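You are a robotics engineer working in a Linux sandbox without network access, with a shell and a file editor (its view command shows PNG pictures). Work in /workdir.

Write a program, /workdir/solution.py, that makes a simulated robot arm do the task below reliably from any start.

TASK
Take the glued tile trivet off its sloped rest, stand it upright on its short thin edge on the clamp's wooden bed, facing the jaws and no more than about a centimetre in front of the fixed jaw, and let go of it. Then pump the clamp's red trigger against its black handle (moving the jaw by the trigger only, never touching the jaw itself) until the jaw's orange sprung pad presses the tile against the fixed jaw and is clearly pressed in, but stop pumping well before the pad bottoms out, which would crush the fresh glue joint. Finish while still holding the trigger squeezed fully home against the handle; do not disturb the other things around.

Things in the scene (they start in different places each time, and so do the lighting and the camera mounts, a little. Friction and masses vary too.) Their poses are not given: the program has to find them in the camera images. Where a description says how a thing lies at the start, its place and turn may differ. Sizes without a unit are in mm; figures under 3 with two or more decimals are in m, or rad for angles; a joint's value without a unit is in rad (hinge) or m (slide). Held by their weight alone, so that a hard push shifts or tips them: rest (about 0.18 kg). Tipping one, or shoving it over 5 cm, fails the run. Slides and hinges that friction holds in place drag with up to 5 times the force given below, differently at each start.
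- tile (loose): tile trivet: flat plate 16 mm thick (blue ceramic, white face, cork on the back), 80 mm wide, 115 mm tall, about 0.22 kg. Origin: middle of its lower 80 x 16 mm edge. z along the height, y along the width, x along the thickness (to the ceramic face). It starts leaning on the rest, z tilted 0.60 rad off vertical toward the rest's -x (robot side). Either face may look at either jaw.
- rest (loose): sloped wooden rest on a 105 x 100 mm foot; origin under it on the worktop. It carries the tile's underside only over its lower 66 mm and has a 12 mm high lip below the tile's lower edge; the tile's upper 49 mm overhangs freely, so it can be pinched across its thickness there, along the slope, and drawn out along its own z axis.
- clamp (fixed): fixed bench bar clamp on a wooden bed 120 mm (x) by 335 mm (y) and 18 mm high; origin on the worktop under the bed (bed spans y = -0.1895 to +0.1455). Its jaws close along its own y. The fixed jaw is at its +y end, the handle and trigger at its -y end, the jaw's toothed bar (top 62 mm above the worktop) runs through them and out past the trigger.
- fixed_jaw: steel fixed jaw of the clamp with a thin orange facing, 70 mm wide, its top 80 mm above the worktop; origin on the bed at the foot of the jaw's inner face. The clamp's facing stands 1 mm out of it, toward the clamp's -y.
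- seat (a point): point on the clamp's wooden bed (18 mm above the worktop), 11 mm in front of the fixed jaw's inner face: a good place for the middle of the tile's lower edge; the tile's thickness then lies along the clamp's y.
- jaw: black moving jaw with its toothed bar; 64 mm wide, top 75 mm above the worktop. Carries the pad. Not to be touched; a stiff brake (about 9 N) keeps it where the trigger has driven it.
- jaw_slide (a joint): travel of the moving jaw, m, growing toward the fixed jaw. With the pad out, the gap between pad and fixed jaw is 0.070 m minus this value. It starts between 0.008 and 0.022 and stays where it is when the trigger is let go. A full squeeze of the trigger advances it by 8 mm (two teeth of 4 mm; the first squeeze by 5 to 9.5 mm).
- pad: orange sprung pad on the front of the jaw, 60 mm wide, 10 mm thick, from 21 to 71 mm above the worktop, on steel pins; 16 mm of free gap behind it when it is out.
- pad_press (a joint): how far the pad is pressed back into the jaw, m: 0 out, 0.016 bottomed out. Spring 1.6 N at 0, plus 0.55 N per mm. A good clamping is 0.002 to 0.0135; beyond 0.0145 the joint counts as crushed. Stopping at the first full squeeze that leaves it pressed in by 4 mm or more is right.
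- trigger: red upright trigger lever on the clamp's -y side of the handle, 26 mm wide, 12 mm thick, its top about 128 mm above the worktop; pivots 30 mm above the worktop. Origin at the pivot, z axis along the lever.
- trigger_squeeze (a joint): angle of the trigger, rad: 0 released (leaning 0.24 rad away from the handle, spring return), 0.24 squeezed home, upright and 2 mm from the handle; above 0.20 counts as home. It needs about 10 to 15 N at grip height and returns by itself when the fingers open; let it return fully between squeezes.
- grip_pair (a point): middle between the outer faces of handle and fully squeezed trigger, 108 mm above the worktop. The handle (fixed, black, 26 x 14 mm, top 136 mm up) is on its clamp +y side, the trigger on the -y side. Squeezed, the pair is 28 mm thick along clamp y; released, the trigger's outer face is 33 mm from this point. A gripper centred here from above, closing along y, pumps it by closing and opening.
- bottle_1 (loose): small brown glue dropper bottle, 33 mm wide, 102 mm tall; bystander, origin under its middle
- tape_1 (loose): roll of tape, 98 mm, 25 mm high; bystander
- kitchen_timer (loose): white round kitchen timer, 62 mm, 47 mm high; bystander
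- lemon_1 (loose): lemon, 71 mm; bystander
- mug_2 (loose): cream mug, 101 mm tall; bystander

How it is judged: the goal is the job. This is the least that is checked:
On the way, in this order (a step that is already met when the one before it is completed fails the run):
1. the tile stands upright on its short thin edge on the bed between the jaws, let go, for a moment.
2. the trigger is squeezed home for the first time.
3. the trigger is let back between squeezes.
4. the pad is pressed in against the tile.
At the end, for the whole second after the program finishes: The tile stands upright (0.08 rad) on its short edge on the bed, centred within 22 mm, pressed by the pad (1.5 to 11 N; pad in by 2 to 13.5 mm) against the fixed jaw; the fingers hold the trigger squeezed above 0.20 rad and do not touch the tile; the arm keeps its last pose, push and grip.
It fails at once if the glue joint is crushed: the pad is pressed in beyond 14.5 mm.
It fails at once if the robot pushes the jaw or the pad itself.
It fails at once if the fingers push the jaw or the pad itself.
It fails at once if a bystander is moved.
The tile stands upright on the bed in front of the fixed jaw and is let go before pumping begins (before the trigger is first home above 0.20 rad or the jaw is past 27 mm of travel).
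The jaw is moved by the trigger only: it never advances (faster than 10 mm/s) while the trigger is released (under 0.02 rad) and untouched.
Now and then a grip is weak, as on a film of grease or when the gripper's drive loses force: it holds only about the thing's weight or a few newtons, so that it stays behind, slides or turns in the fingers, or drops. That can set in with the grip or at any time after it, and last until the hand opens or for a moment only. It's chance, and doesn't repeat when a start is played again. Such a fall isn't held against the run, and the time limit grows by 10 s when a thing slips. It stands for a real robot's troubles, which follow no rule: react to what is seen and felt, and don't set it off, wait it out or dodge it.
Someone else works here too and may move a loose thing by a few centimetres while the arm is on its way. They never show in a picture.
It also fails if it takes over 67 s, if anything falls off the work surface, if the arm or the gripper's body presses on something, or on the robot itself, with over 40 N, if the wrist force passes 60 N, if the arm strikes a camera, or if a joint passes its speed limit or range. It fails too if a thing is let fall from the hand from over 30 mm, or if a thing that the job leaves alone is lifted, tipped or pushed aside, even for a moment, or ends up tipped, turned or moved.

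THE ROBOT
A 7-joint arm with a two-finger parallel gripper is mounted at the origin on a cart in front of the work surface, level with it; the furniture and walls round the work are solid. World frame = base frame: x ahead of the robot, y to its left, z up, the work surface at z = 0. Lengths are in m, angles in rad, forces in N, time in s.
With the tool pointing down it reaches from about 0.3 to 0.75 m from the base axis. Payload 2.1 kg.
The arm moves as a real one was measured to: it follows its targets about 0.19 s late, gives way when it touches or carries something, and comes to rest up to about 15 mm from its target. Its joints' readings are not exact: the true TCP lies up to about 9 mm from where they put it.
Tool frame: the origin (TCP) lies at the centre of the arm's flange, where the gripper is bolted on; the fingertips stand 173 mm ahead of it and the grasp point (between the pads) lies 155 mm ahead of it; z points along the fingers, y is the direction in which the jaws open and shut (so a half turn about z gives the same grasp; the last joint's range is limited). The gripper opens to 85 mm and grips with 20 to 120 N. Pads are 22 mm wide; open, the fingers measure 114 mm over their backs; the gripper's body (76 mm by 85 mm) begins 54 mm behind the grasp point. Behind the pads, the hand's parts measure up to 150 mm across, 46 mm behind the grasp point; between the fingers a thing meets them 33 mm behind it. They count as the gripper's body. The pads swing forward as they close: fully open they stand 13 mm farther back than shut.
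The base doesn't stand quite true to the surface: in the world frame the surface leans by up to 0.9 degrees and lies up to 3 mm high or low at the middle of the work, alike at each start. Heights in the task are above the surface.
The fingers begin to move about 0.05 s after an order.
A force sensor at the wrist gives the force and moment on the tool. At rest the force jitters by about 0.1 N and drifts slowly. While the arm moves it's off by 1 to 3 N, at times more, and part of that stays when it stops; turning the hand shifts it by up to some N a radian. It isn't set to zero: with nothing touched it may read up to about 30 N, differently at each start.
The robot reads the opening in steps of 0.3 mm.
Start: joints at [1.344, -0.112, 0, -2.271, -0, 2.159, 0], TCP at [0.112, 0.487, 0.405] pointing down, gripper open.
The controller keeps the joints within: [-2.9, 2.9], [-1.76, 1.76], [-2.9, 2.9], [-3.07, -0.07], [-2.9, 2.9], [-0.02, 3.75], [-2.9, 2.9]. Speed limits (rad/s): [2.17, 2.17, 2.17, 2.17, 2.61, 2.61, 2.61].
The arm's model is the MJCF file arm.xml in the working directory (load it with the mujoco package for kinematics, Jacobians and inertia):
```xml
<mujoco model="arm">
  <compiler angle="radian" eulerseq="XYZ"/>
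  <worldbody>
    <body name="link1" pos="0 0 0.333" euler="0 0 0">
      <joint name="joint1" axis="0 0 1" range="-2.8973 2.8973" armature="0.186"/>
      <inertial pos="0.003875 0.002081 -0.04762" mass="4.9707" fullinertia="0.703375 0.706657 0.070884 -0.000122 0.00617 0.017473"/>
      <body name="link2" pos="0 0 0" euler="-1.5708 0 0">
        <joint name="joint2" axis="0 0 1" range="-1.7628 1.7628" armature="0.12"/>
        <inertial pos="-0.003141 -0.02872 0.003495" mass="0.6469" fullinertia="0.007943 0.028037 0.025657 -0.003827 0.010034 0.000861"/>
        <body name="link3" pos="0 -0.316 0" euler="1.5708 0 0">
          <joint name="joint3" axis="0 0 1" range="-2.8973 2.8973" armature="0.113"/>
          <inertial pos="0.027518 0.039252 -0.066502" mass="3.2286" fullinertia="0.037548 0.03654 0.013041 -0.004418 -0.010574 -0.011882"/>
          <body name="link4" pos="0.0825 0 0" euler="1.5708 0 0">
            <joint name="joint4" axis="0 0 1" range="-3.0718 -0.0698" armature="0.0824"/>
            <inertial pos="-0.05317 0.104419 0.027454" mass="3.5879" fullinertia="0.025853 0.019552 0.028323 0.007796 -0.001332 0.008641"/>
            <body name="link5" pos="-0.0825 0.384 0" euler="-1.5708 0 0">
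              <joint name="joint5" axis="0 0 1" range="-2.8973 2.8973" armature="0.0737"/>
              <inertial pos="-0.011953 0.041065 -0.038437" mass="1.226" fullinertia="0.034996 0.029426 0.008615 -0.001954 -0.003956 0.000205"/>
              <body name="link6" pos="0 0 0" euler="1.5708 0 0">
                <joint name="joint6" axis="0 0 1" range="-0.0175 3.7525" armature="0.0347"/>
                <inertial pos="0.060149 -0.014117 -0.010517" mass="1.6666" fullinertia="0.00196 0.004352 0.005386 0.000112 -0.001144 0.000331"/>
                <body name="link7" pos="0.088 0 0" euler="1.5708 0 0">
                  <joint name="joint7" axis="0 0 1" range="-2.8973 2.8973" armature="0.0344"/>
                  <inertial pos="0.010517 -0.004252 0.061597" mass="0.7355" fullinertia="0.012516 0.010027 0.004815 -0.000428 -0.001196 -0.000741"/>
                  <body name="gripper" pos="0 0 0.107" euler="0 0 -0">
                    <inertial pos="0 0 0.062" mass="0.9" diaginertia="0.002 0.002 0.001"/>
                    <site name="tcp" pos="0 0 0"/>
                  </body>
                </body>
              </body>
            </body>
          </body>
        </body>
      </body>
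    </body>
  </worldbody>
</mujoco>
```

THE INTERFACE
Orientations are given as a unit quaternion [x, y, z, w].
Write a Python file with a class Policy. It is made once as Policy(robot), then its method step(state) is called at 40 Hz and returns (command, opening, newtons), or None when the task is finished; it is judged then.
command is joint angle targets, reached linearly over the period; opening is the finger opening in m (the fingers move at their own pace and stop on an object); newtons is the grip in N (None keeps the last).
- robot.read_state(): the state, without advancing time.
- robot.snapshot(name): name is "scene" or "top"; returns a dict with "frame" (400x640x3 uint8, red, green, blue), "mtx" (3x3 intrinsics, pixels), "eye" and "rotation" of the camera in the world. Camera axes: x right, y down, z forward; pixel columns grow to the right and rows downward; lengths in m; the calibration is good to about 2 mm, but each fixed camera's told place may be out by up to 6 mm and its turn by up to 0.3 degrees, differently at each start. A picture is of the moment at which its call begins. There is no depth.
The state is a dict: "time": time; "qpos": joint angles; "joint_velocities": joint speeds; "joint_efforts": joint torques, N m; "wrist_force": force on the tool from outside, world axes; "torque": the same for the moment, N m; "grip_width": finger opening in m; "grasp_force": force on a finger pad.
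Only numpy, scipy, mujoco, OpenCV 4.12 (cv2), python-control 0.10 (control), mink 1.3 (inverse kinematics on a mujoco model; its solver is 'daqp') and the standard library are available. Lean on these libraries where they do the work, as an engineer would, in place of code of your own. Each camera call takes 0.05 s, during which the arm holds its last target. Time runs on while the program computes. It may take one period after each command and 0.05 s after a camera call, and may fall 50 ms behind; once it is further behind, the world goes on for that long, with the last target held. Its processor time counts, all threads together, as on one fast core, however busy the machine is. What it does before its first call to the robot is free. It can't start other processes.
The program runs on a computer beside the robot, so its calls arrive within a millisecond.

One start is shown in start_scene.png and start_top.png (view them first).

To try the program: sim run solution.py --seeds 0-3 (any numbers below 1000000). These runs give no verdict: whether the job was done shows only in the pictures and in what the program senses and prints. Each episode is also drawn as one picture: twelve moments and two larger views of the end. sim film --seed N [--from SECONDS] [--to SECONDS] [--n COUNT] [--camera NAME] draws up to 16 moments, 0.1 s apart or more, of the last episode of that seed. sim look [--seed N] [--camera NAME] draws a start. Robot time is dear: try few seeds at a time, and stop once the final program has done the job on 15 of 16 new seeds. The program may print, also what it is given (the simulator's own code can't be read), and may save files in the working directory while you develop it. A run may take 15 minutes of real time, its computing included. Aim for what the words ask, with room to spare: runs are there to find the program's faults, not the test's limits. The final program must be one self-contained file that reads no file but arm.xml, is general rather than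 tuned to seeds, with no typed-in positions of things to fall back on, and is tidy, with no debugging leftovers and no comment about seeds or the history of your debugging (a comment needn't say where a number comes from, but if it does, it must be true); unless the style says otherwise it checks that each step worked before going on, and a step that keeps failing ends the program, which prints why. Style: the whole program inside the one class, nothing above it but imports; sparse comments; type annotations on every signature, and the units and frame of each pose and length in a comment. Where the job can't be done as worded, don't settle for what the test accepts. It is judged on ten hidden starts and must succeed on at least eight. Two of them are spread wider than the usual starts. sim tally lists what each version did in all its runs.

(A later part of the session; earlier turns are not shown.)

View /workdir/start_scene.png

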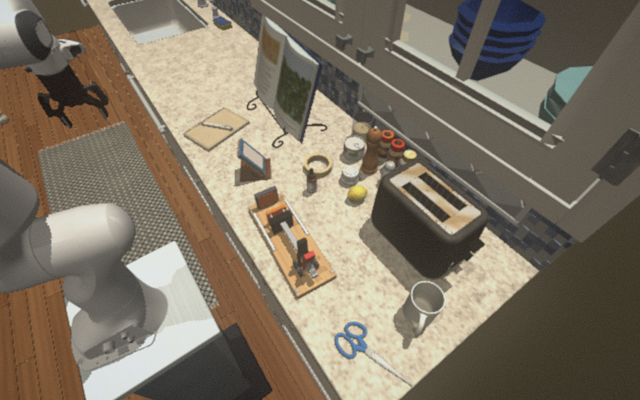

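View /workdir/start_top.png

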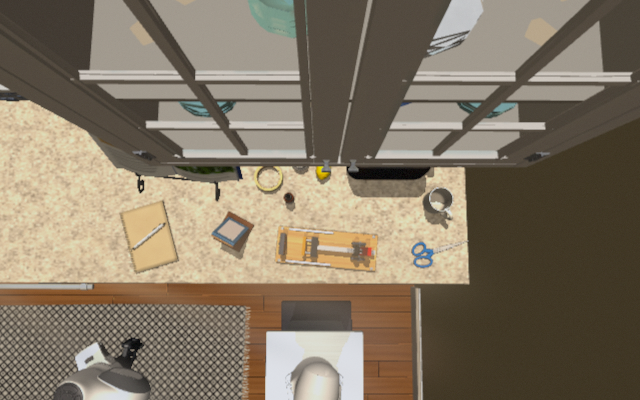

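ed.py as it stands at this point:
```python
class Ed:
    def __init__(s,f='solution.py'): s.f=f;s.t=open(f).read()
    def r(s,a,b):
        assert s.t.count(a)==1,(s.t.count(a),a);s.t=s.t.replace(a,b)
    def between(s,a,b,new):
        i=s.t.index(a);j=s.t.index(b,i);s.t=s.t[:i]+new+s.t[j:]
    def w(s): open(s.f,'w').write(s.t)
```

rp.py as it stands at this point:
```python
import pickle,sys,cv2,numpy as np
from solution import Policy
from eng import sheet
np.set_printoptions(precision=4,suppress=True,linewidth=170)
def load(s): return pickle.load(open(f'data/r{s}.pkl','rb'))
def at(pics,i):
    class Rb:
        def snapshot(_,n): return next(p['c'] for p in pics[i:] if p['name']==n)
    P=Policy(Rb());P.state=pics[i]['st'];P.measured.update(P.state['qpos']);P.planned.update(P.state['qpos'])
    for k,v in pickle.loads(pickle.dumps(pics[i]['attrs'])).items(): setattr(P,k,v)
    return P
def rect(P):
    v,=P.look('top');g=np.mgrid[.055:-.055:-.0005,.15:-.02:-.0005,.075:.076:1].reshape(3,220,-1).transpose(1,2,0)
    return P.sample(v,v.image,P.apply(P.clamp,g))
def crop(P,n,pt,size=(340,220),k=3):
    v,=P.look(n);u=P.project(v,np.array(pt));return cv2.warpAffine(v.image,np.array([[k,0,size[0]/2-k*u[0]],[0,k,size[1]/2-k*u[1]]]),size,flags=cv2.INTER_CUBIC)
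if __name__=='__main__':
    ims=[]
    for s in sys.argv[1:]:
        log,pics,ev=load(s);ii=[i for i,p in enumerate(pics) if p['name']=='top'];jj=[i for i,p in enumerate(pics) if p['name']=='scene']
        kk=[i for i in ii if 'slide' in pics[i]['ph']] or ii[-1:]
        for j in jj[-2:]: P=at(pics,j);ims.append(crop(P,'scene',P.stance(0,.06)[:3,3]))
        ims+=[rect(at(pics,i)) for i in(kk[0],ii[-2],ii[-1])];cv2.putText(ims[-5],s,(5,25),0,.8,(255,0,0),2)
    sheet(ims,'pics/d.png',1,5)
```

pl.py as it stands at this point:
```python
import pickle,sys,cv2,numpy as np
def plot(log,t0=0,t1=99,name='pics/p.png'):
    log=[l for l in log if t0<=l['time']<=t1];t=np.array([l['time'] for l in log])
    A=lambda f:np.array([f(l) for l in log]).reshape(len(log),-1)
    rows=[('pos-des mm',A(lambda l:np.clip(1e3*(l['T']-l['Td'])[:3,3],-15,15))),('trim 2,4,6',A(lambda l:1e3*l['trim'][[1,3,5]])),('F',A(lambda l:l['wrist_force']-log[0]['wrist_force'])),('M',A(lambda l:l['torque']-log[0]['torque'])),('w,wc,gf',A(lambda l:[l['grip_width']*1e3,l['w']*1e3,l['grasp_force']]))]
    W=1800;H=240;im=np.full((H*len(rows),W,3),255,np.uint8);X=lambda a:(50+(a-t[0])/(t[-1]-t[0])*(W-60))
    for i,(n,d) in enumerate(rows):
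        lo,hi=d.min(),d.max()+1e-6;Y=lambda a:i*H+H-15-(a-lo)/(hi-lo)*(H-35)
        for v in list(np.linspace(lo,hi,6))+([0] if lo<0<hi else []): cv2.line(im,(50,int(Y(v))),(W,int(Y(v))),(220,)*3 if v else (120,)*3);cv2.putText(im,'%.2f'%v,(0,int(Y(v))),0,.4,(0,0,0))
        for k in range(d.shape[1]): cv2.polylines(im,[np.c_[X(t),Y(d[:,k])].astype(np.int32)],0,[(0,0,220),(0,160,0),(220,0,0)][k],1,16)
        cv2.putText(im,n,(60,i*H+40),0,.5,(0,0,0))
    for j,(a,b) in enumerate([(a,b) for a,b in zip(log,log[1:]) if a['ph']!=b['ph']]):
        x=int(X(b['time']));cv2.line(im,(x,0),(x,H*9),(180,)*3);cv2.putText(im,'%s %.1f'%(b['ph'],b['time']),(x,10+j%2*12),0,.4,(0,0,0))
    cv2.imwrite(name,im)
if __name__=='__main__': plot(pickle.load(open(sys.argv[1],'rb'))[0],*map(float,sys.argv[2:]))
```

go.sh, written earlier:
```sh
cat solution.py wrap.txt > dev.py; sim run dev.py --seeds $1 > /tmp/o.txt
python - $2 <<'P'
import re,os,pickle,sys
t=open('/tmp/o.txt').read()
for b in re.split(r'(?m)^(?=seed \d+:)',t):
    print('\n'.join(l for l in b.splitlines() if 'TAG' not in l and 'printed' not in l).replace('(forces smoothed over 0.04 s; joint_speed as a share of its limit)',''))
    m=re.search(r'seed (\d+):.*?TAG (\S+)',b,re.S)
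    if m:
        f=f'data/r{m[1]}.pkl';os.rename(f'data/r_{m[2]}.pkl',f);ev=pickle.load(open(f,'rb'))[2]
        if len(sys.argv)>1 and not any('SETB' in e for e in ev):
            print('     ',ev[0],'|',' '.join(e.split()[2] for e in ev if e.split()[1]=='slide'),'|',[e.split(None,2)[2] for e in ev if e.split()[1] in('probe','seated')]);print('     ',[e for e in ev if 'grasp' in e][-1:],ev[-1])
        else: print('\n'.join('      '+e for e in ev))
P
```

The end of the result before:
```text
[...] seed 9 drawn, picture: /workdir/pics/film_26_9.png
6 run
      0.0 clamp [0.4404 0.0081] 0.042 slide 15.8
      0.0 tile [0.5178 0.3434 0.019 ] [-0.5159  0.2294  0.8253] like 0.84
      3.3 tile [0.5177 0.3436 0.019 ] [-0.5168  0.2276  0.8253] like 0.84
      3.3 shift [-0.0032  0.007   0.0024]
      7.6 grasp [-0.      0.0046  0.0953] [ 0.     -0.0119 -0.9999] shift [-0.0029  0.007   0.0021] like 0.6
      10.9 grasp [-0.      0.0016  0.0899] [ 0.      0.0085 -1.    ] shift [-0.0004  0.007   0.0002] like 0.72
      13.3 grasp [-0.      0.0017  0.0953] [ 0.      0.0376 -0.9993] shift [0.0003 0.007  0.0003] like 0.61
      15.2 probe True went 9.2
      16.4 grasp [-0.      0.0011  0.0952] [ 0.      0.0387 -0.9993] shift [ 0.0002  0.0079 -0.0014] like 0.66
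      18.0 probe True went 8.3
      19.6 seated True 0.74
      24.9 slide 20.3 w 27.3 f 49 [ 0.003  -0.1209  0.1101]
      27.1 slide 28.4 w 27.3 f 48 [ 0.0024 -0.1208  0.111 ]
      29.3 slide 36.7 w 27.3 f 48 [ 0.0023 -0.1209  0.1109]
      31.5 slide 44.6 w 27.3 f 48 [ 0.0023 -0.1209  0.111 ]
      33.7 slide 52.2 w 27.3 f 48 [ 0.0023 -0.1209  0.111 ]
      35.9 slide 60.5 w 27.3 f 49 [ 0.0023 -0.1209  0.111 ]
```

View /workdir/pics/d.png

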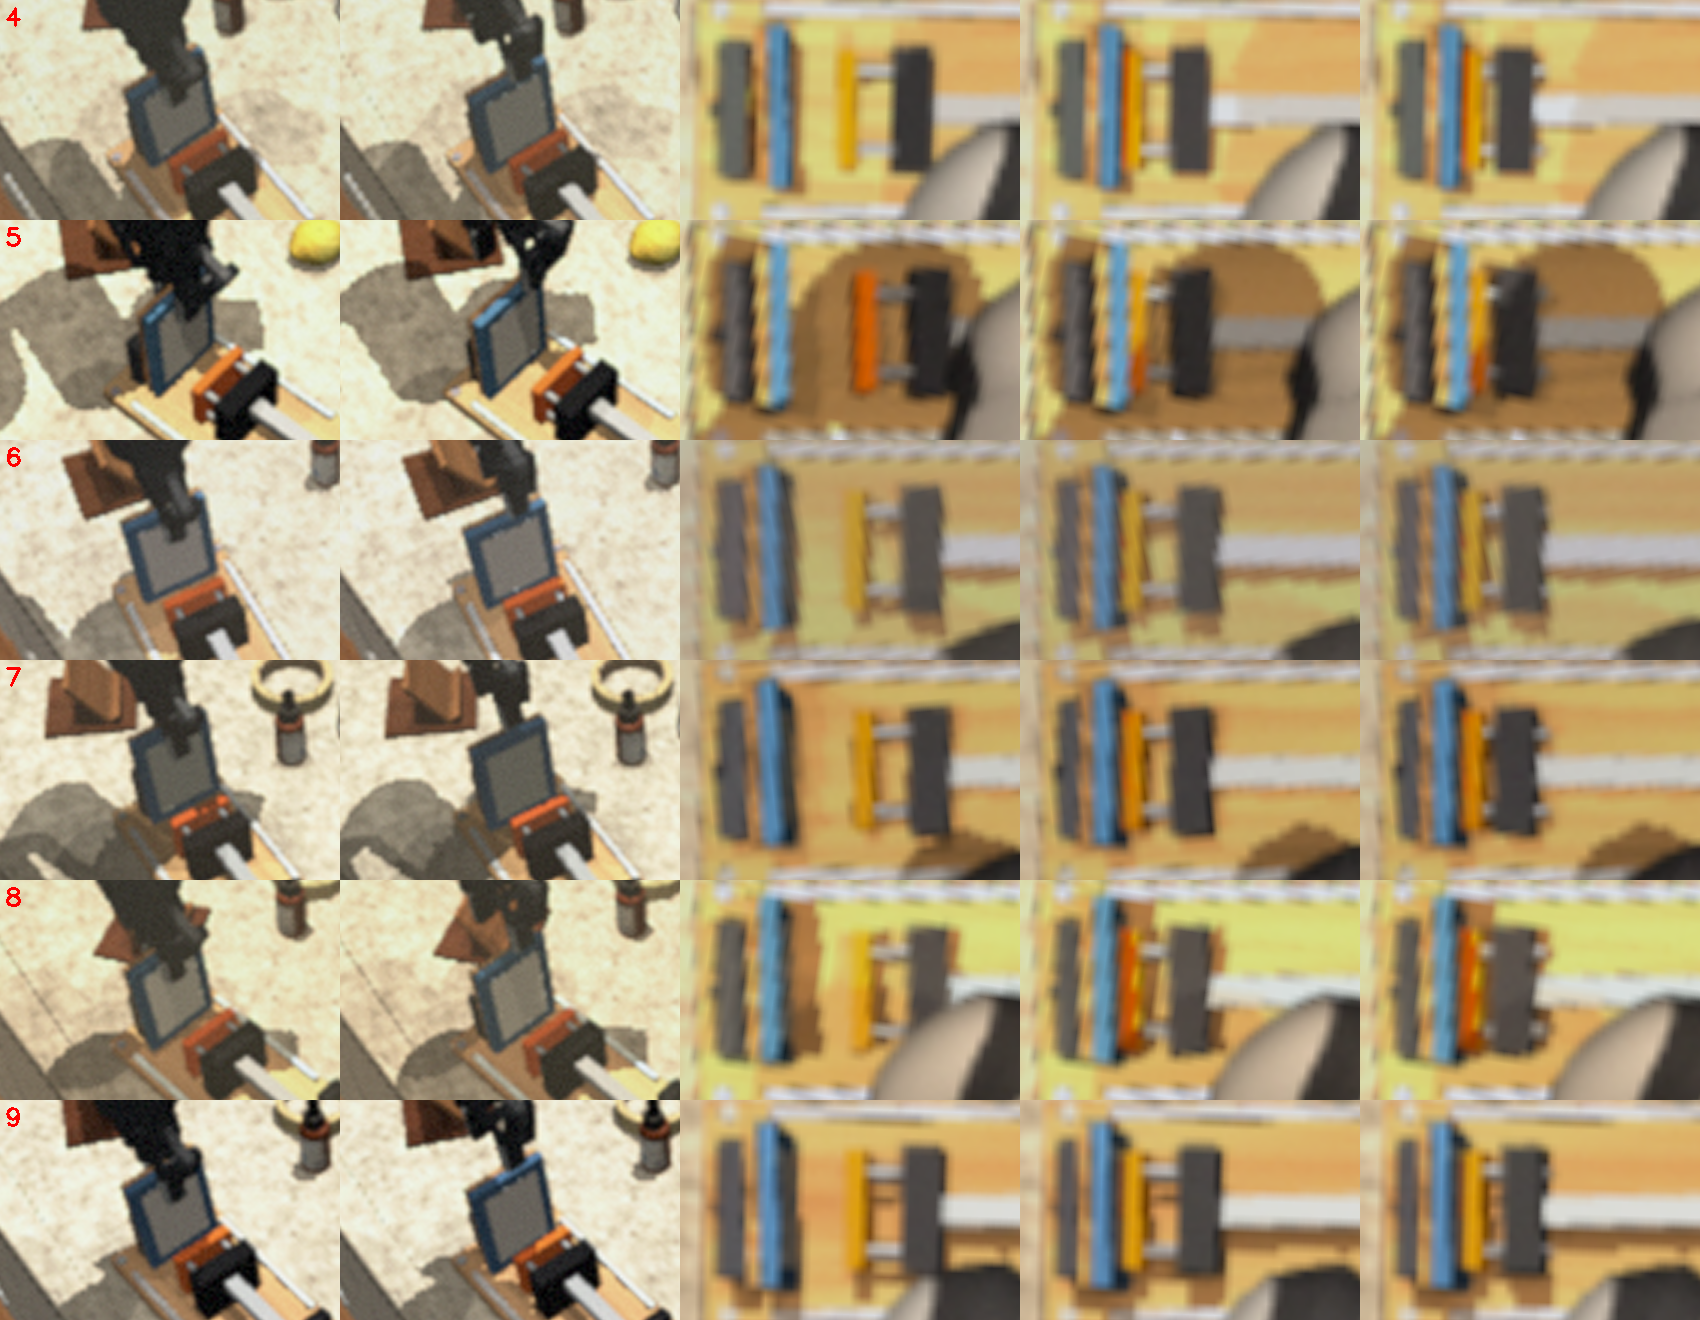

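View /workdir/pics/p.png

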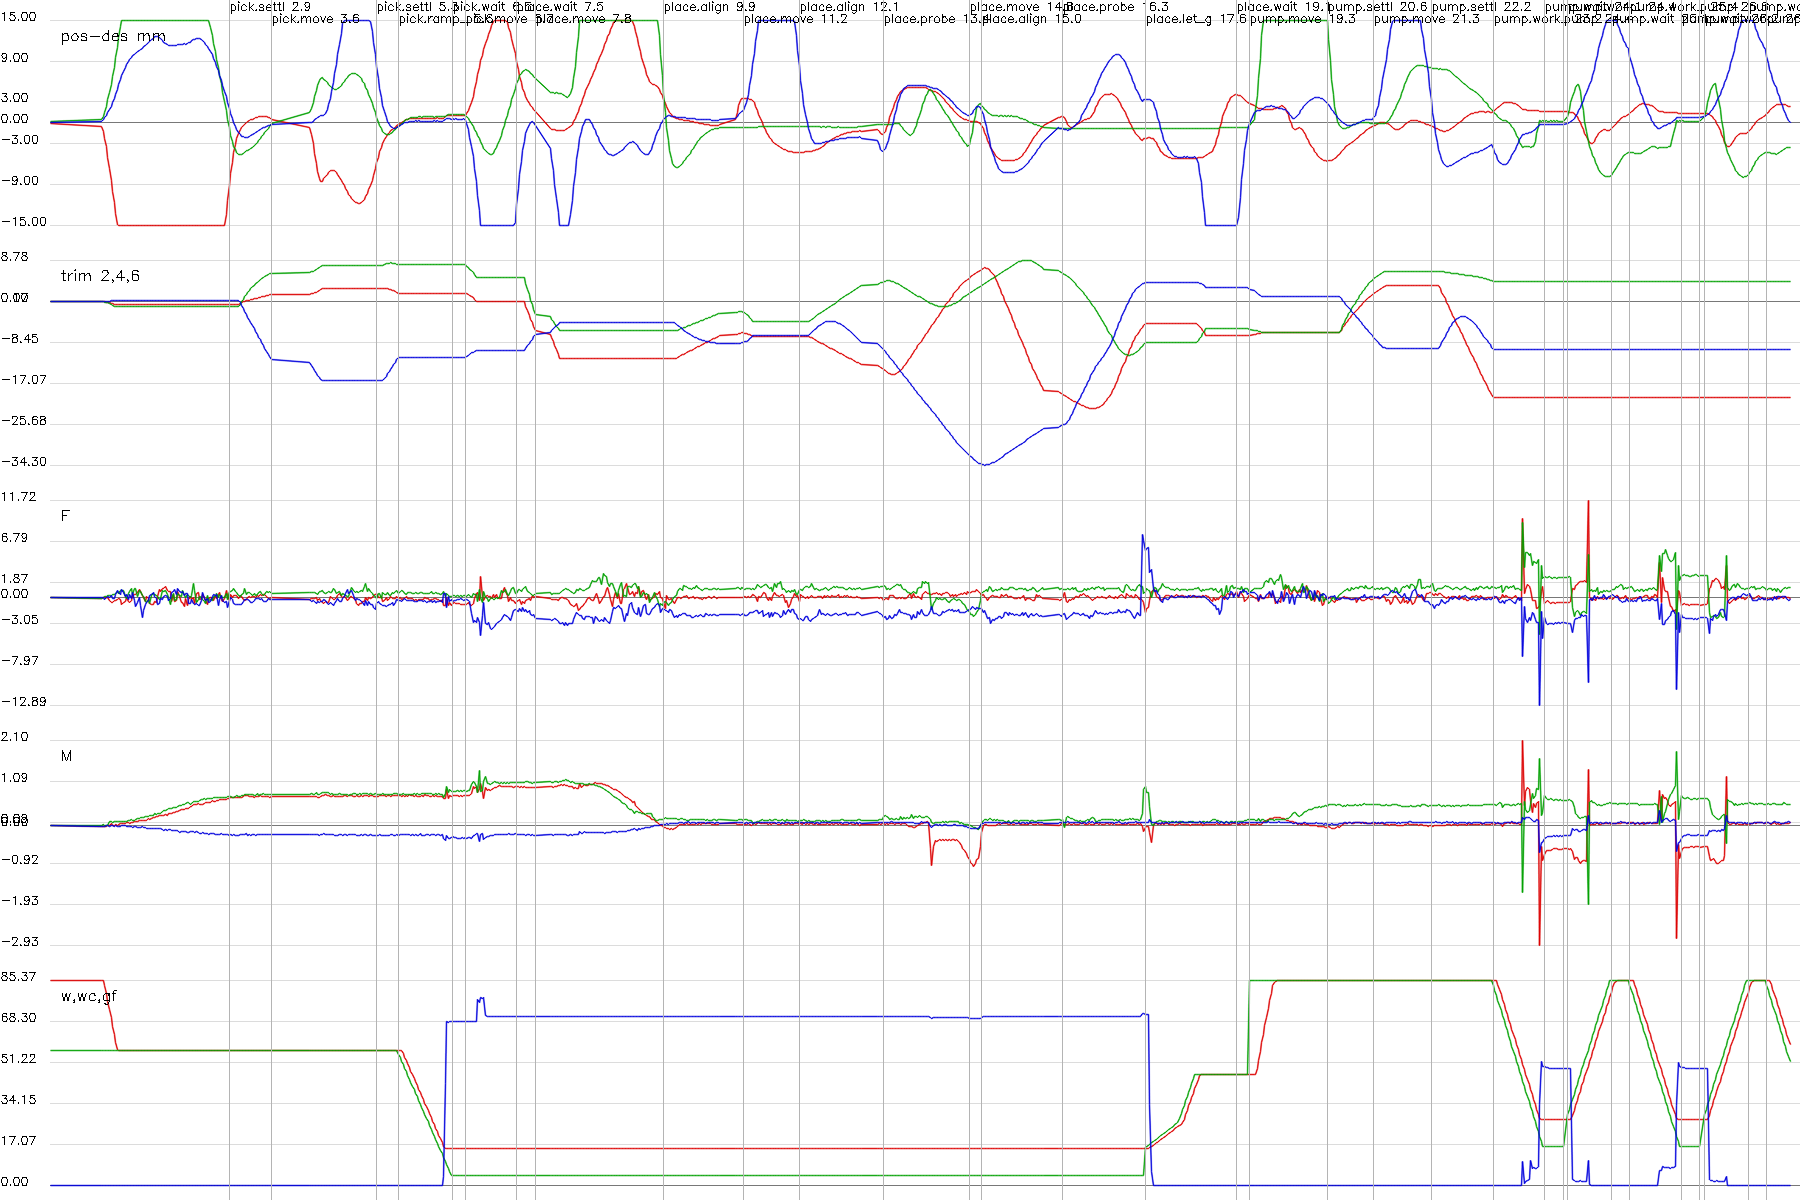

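```bash
cd /workdir; python - <<'E'
from ed import Ed
e=Ed()
e.r("[0.008, 0.008, 0.007, 0.007, 0.018, 0.018, 0.02]","[0.005, 0.006, 0.005, 0.005, 0.014, 0.014, 0.016]")
e.r("before) / 0.003","before) / 0.015")
e.r("ENOUGH_PRESS = 0.0035 ","ENOUGH_PRESS = 0.0038 ")
e.w()
E
bash go.sh 10-19 q; python rp.py 10 11 12 13 14 15 16 17 18 19; python pl.py data/r10.pkl 0 28
```

View /workdir/pics/d.png

```text

seed 10: ran (39.03 s, 2.0 s of it while the program computed)
  peaks : {'wrist_N': 9.32, 'joint_speed': 0.37}
    Clamped: the pad is pressed in by 4.7 mm.
      0.0 clamp [ 0.4708 -0.0931] -0.14 slide 14.6 | 22.3 32.6 37.3 46.1 52.1 59.1 | ['True went 5.5', 'True went 2.5', 'True 0.43']
      ['17.9 grasp [-0.      0.0047  0.0989] [ 0.      0.0582 -0.9983] shift [0.0013 0.011  0.0057] like 0.41'] 37.6 slide 59.1 w 27.3 f 47 [-0.0022 -0.1205  0.1121]
seed 11: ran (37.79 s, 1.77 s of it while the program computed)
  peaks : {'wrist_N': 8.59, 'joint_speed': 0.37}
    Clamped: the pad is pressed in by 8.2 mm.
      0.0 clamp [ 0.4323 -0.0733] -0.188 slide 17.2 | 22.1 30.4 38.3 46.1 53.6 62.2 | ['True went 13.4', 'True went 11.9', 'True 0.77']
      ['16.9 grasp [-0.      0.0001  0.098 ] [ 0.      0.0138 -0.9999] shift [-0.0087  0.0003  0.0049] like 0.86'] 36.4 slide 62.2 w 27.3 f 46 [ 0.0046 -0.1211  0.1087]
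seed 12: ran (40.83 s, 2.01 s of it while the program computed)
  peaks : {'wrist_N': 10.3, 'joint_speed': 0.32}
    Clamped: the pad is pressed in by 6.6 mm.
      0.0 clamp [ 0.4108 -0.1022] -0.132 slide 8.6 | 13.8 21.4 28.9 36.6 44.5 52.4 60.5 | ['True went 8.0', 'True went 9.0', 'True 0.75']
      ['17.3 grasp [-0.      0.0037  0.1004] [ 0.     -0.0183 -0.9998] shift [-0.0002  0.0077 -0.0008] like 0.66'] 39.5 slide 60.5 w 27.3 f 47 [-0.0005 -0.1204  0.1119]
seed 13: ran (38.68 s, 1.81 s of it while the program computed)
  peaks : {'wrist_N': 9.8, 'joint_speed': 0.38}
    Clamped: the pad is pressed in by 6.7 mm.
      0.0 clamp [ 0.5071 -0.037 ] -0.097 slide 7.7 | 12.9 20.9 28.7 36.4 44.7 52.6 60.1 | ['True went 9.7', 'True went 9.3', 'True 0.92']
      ['15.7 grasp [0.     0.0012 0.096 ] [ 0.      0.1797 -0.9837] shift [0.0005 0.0064 0.    ] like 0.85'] 37.3 slide 60.1 w 27.3 f 49 [-0.0036 -0.1218  0.111 ]
seed 14: ran (37.06 s, 1.78 s of it while the program computed)
  peaks : {'wrist_N': 10.57, 'joint_speed': 0.44}
    Clamped: the pad is pressed in by 5.6 mm.
      0.0 clamp [ 0.453  -0.0471] 0.151 slide 15.4 | 20.0 27.9 35.8 43.5 51.1 58.7 | ['True went 10.3', 'True went 9.2', 'True 0.43']
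      ['16.0 grasp [0.     0.0041 0.0973] [ 0.     -0.017  -0.9999] shift [-0.0015  0.0119 -0.0016] like 0.36'] 35.7 slide 58.7 w 27.6 f 46 [ 0.0025 -0.1199  0.1075]
seed 15: ran (37.57 s, 1.77 s of it while the program computed)
  peaks : {'wrist_N': 9.35, 'joint_speed': 0.38}
    Clamped: the pad is pressed in by 5.9 mm.
      0.0 clamp [ 0.423  -0.0872] -0.179 slide 14.2 | 19.6 27.9 36.0 43.9 51.8 60.1 | ['True went 6.8', 'True went 6.7', 'True 0.8']
      ['16.3 grasp [0.     0.0051 0.0942] [ 0.     -0.0148 -0.9999] shift [ 0.0007  0.0067 -0.0022] like 0.76'] 36.2 slide 60.1 w 27.3 f 46 [ 0.003  -0.1205  0.1113]
seed 16: ran (39.68 s, 1.76 s of it while the program computed)
  peaks : {'wrist_N': 9.09, 'joint_speed': 0.32}
    Clamped: the pad is pressed in by 10.4 mm.
      0.0 clamp [ 0.4269 -0.0099] -0.063 slide 8.6 | 16.8 24.7 32.4 40.2 48.5 55.8 63.8 | ['True went 9.1', 'True went 12.2', 'True 0.82']
      ['16.3 grasp [-0.      0.0039  0.0952] [ 0.     -0.0062 -1.    ] shift [-0.0016  0.0045 -0.0047] like 0.76'] 38.2 slide 63.8 w 27.3 f 48 [ 0.0057 -0.1201  0.1067]
seed 17: ran (36.88 s, 1.77 s of it while the program computed)
  peaks : {'wrist_N': 8.99, 'joint_speed': 0.32}
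    Clamped: the pad is pressed in by 6.8 mm.
      0.0 clamp [0.4344 0.0437] -0.045 slide 15.7 | 21.1 28.7 37.0 44.7 52.8 60.1 | ['True went 13.7', 'True went 12.3', 'True 0.76']
      ['15.8 grasp [0.     0.0018 0.1007] [ 0.     -0.0089 -1.    ] shift [-0.0048  0.0079 -0.0009] like 0.8'] 35.5 slide 60.1 w 27.3 f 49 [ 0.0056 -0.1204  0.1067]
seed 18: ran (37.55 s, 1.72 s of it while the program computed)
  peaks : {'wrist_N': 9.82, 'joint_speed': 0.35}
    Clamped: the pad is pressed in by 5.9 mm.
      0.0 clamp [ 0.4517 -0.1066] -0.046 slide 15.2 | 20.7 28.3 36.0 43.8 51.1 58.7 | ['True went 8.7', 'True went 7.6', 'True 0.5']
      ['16.6 grasp [0.     0.002  0.0972] [ 0.     -0.0132 -0.9999] shift [0.0015 0.007  0.0012] like 0.43'] 36.2 slide 58.7 w 27.3 f 46 [-0.0013 -0.1208  0.1127]
seed 19: ran (37.26 s, 1.61 s of it while the program computed)
  peaks : {'wrist_N': 9.88, 'joint_speed': 0.37}
    Clamped: the pad is pressed in by 6.6 mm.
seed 10 drawn, picture: /workdir/pics/film_36_10.png
seed 11 drawn, picture: /workdir/pics/film_36_11.png
seed 12 drawn, picture: /workdir/pics/film_36_12.png
seed 13 drawn, picture: /workdir/pics/film_36_13.png
seed 14 drawn, picture: /workdir/pics/film_36_14.png
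seed 15 drawn, picture: /workdir/pics/film_36_15.png
seed 16 drawn, picture: /workdir/pics/film_36_16.png
seed 17 drawn, picture: /workdir/pics/film_36_17.png
seed 18 drawn, picture: /workdir/pics/film_36_18.png
seed 19 drawn, picture: /workdir/pics/film_36_19.png
10 run
      0.0 clamp [ 0.5043 -0.0261] -0.174 slide 12.4 | 20.7 28.8 36.7 44.4 52.6 60.1 | ['True went 7.3', 'True went 9.9', 'True 0.78']
      ['16.0 grasp [0.     0.0015 0.1003] [ 0.      0.2001 -0.9798] shift [-0.0017  0.0096 -0.0028] like 0.91'] 35.9 slide 60.1 w 27.3 f 49 [-0.0031 -0.121   0.1109]
```

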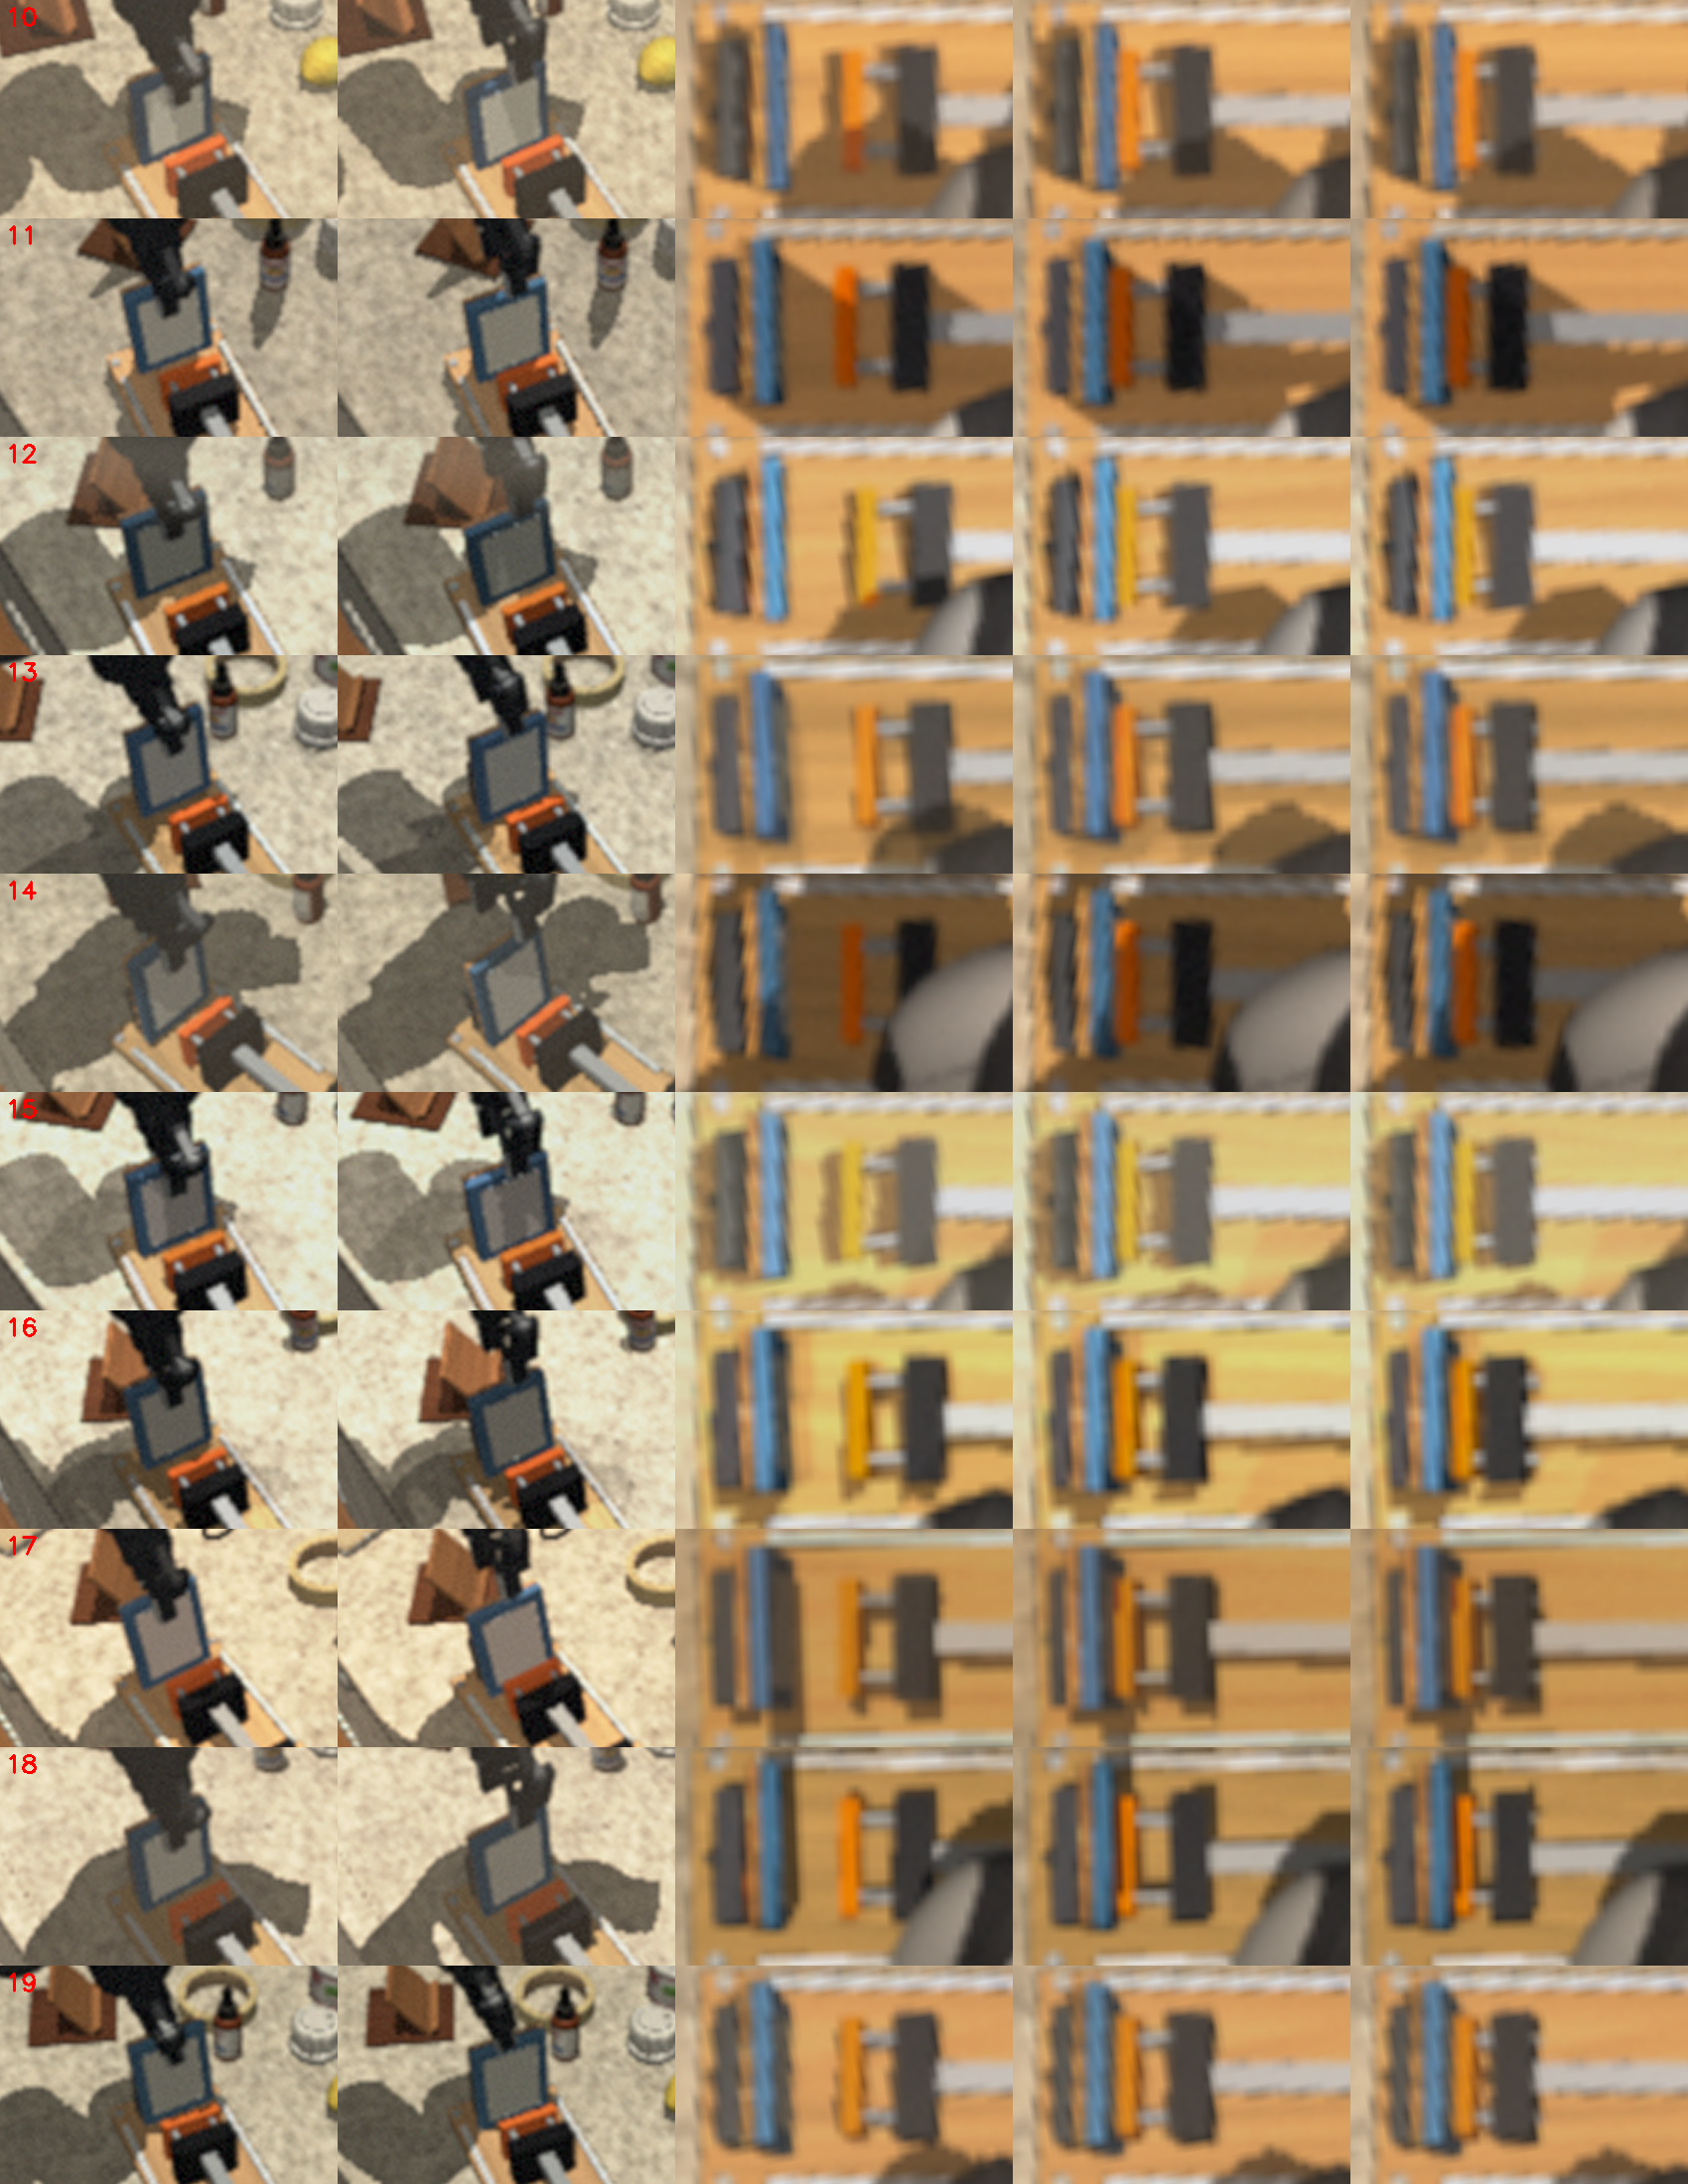

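```bash
cd /workdir; cat > t6.py <<'E'
from rp import *
from scipy.ndimage import gaussian_filter1d as gf
seeds=[0,1,2]+list(range(4,20));fin={s:64 if s in(0,1,4,5,7,8,16) else 60 for s in seeds}
D={};ims=[]
ys=np.arange(-.03,.16,.00025)
for s in seeds:
    log,pics,ev=load(s);kk=[i for i,p in enumerate(pics) if 'slide' in p['ph']];P=at(pics,kk[0]);o=[]
    for i in [1]+kk:
        P.robot.snapshot=lambda n:pics[i]['c'];v,=P.look('top')
        xs=np.arange(-.028,.0281,.002)
        g=np.stack(np.broadcast_arrays(xs[:,None],ys,np.where(ys>.1,.08,.075)),-1)
        o.append(P.sample(v,v.image,P.apply(P.clamp,g))/v.light)
        if i==1:
            r=rect(P);n=r/v.light;f=(n[...,0]-n[...,2])/(n[...,0]+n[...,2]+.1);cv2.putText(r,str(s),(5,25),0,.8,(255,0,0),2);ims+=[r,np.repeat(100+f[...,None]*400,3,2)]
    D[s]=(np.array(o),fin[s]-8*np.arange(len(kk))[::-1])
pickle.dump((ys,D),open('data/prof.pkl','wb'));sheet(ims,'pics/d.png',.7,8)
E
python t6.py
```

View /workdir/pics/d.png

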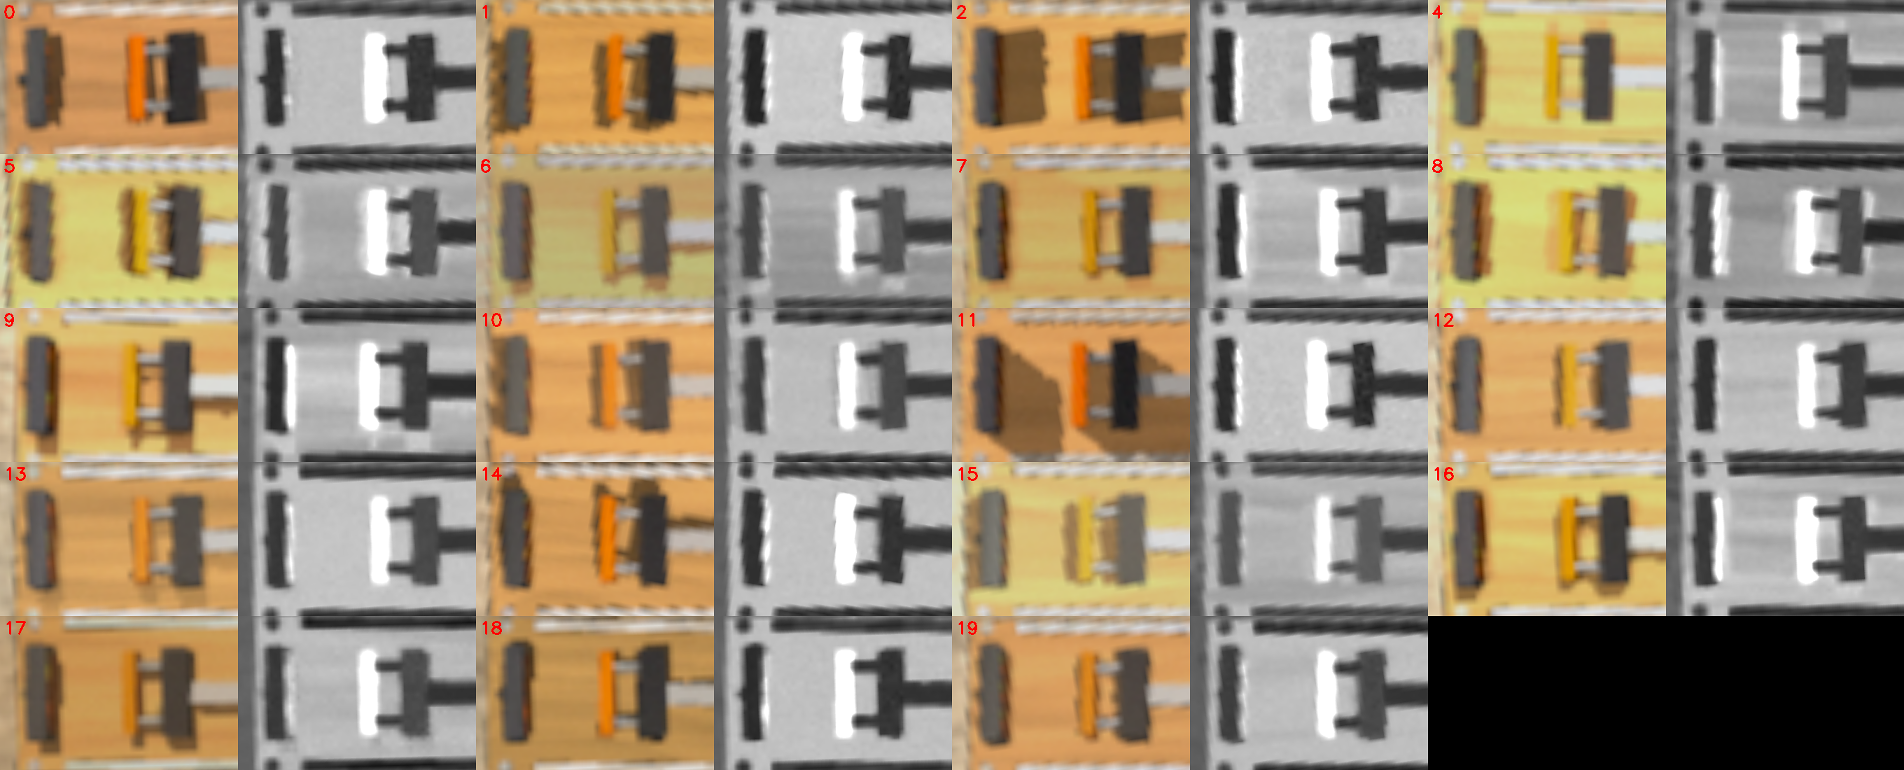

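```bash
cd /workdir; cat > t7.py <<'E'
import pickle,numpy as np
from scipy.ndimage import gaussian_filter1d as gf
np.set_printoptions(precision=1,suppress=True,linewidth=200,sign=' ')
ys,D=pickle.load(open('data/prof.pkl','rb'));ys=ys*1e3;xs=np.arange(-28,29,2)
def edge(p,y,sg,w=5):
    g=sg*gf(p,5,order=1);m=abs(ys-y)<w;return ys[m][g[m].argmax()]-y
R=[]
for s,(im,tr) in D.items():
    f=(im[...,0]-im[...,2])/(im[...,0]+im[...,2]+.1)
    out=xs>=12;a=f[:,out].mean(1);b=f[:,(abs(xs)<=12)|(xs>=26)].mean(1);c=f[:,abs(xs)>=8].mean(1)
    fb=np.array([edge(p,131.2,1) for p in c]);ff=edge(c[0],115.5,-1);be=edge(c[0],145.5,-1,12)
    jb=np.array([edge(p,t-.7,-1) for p,t in zip(a[1:],tr)]);jf=np.array([edge(p,t+19.5,1,4) for p,t in zip(b[1:],tr)])
    pc=np.array([(edge(p,t+36,1)+edge(p,t+46,-1))/2 for p,t in zip(b[1:],tr) if t<42])
    print(s,'fb',fb[[0,-1]],'ff %.1f'%ff,'jb',jb,'jf',jf,'pad',pc)
    R.append([fb[0],fb[-1],ff,np.median(jb),np.median(jf),np.median(pc)])
R=np.array(R).T;np.set_printoptions(precision=2)
for n,r in dict(none=0,fb0=R[0],fb=R[1],fc=(R[0]+R[2])/2).items():
    for m,j in dict(jb=R[3],jf=R[4],jc=(R[3]+R[4])/2,pad=R[5]).items(): d=j-r;print(n,m,np.array([d.mean(),d.std(),d.min(),d.max()]))
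E
python t7.py
```

```text
0 fb [-0.4 -0.4] ff 2.3 jb [ 2.   2.5  2.   2.5  1.7  2.2 -4.8] jf [ 1.3  1.8  1.   1.3  0.8  0.5  2. ] pad [ 2.9  3.1  3.   2.5]
1 fb [-2.4 -2.7] ff -2.2 jb [-0.  -0.   0.2 -0.3 -0.3 -0.5 -1.5] jf [-3.  -3.5 -3.5 -4.  -3.5 -4.   1.8] pad [-0.2 -0.2 -0.4 -0.7]
2 fb [ 1.6  1.6] ff 2.3 jb [ 3.7  3.5  3.   3.   2.7  1.5] jf [ 1.8  1.5  1.8  1.8  1.3  0. ] pad [ 2.9  3.4  3.4]
4 fb [-1.4 -1.4] ff 0.0 jb [ 2.5  1.7  2.   1.5  2.2  1. ] jf [-1.2 -0.7 -1.5 -2.5 -1.7  3.8] pad [ 1.1  0.9  0.8]
5 fb [-2.7 -2.7] ff -0.5 jb [ 0.2  0.2  0.2 -0.   0.2 -0.3 -1.3] jf [-0.7 -1.2 -1.5 -1.5 -2.  -2.   3.8] pad [ 0.6  0.9  0.6  0.4]
6 fb [-1.2 -1.4] ff 0.3 jb [ 0.7  0.2  0.2 -0.  -0.3 -1. ] jf [-1.  -1.2 -1.  -1.2 -1.5 -1.2] pad [ 0.8  0.8  0.6]
7 fb [-1.7 -1.7] ff -1.0 jb [ 1.2  0.2 -0.3 -0.  -0.5 -0.3 -1.3] jf [-1.2 -1.  -1.2 -1.  -2.  -1.7  3.3] pad [ 0.3  0.  -0.1 -0.2]
8 fb [-0.7 -0.4] ff 0.3 jb [ 2.   1.5  1.2  1.2  0.7  0.5 -1.3] jf [-0.7 -0.7 -1.  -0.7 -1.  -1.   3.8] pad [ 1.3  1.1  1.8  2.4]
9 fb [-1.4 -1.4] ff -1.0 jb [-0.8 -0.  -1.  -0.8 -1.  -2.5] jf [-2.  -1.2 -1.7 -1.  -2.   3.8] pad [ 0.  -0.6 -0.7]
10 fb [-2.4 -2.4] ff -1.7 jb [-0.3 -0.3 -0.8 -0.  -0.8 -2.5] jf [-2.  -2.2 -2.2 -2.5 -2.2  3.8] pad [ 0.4  0.   0.1]
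11 fb [ 0.1  0.3] ff 2.0 jb [ 4.5  4.5  4.2  4.   3.5  3. ] jf [-0.2 -0.5  0.  -0.7 -1.  -1. ] pad [ 3.4  3.   3.1]
12 fb [-1.7 -1.7] ff -0.7 jb [ 0.7  0.7  0.5  0.7  0.2  0.5 -0.5] jf [-0.5 -0.7 -0.5 -1.  -0.7 -1.  -1. ] pad [ 1.5  1.3  1.4  1. ]
13 fb [-1.7 -1.7] ff 0.3 jb [ 0.2 -0.5 -0.  -0.8 -0.5 -1.3 -2.8] jf [ 0.   0.3 -0.2 -1.   0.  -0.7 -1.2] pad [ 0.6  0.5  0.5  0.3]
14 fb [-1.7 -1.7] ff -1.0 jb [ 1.   1.2  0.5  0.2 -0.  -0.8] jf [-3.2 -3.7 -3.5 -3.7 -3.5 -4. ] pad [ 0.  -0.1 -0.1]
15 fb [-1.7 -1.7] ff -1.5 jb [-0.   0.2 -0.  -0.3 -0.5 -2. ] jf [-1.5 -1.5 -1.7 -1.5 -1.5 -1.7] pad [ 0.5  0.   0.3]
16 fb [-1.9 -1.9] ff -1.5 jb [-0.5  0.2 -1.  -0.  -1.  -1.5 -1.3] jf [-1.7 -2.  -1.7 -2.2 -1.7 -2.2  2.5] pad [ 0.1  0.1  0.1 -0.1]
17 fb [-1.2 -1.2] ff 1.0 jb [-1.  -1.5 -1.  -2.5 -1.8 -3.3] jf [-0.5 -1.5 -0.5 -1.5 -0.7 -1.7] pad [ 0.5  0.4  0.5]
18 fb [-1.7 -1.7] ff 0.3 jb [ 0.5  0.2  0.5  0.2 -0.3 -1.3] jf [-0.2 -1.  -2.  -1.  -2.2 -3. ] pad [ 0.6  0.4  0.3]
19 fb [-2.4 -2.4] ff -1.2 jb [-0.5 -0.5 -0.8 -1.3 -1.3 -2.8] jf [-0.5 -0.2 -0.2 -1.  -0.7 -1.2] pad [-0.1 -0.1 -0.4]
none jb [ 0.35  1.43 -1.67  4.08]
none jf [-1.17  1.23 -3.62  1.63]
none jc [-0.41  1.14 -1.9   2.29]
none pad [ 0.8   1.14 -0.62  3.38]
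fb0 jb [ 1.77  0.97 -0.48  4.02]
fb0 jf [ 0.25  0.89 -1.93  1.82]
fb0 jc [ 1.01  0.63 -0.2   2.05]
fb0 pad [ 2.22  0.62  0.82  3.39]
fb jb [ 1.77  0.94 -0.48  3.77]
fb jf [ 0.25  0.89 -1.93  1.82]
fb jc [ 1.01  0.61 -0.2   2.05]
fb pad [ 2.22  0.61  0.82  3.39]
fc jb [ 1.17  0.96 -1.58  3.05]
fc jf [-0.35  0.8  -2.28  1.22]
fc jc [ 0.41  0.55 -1.3   1.07]
fc pad [ 1.61  0.52  0.6   2.54]
```

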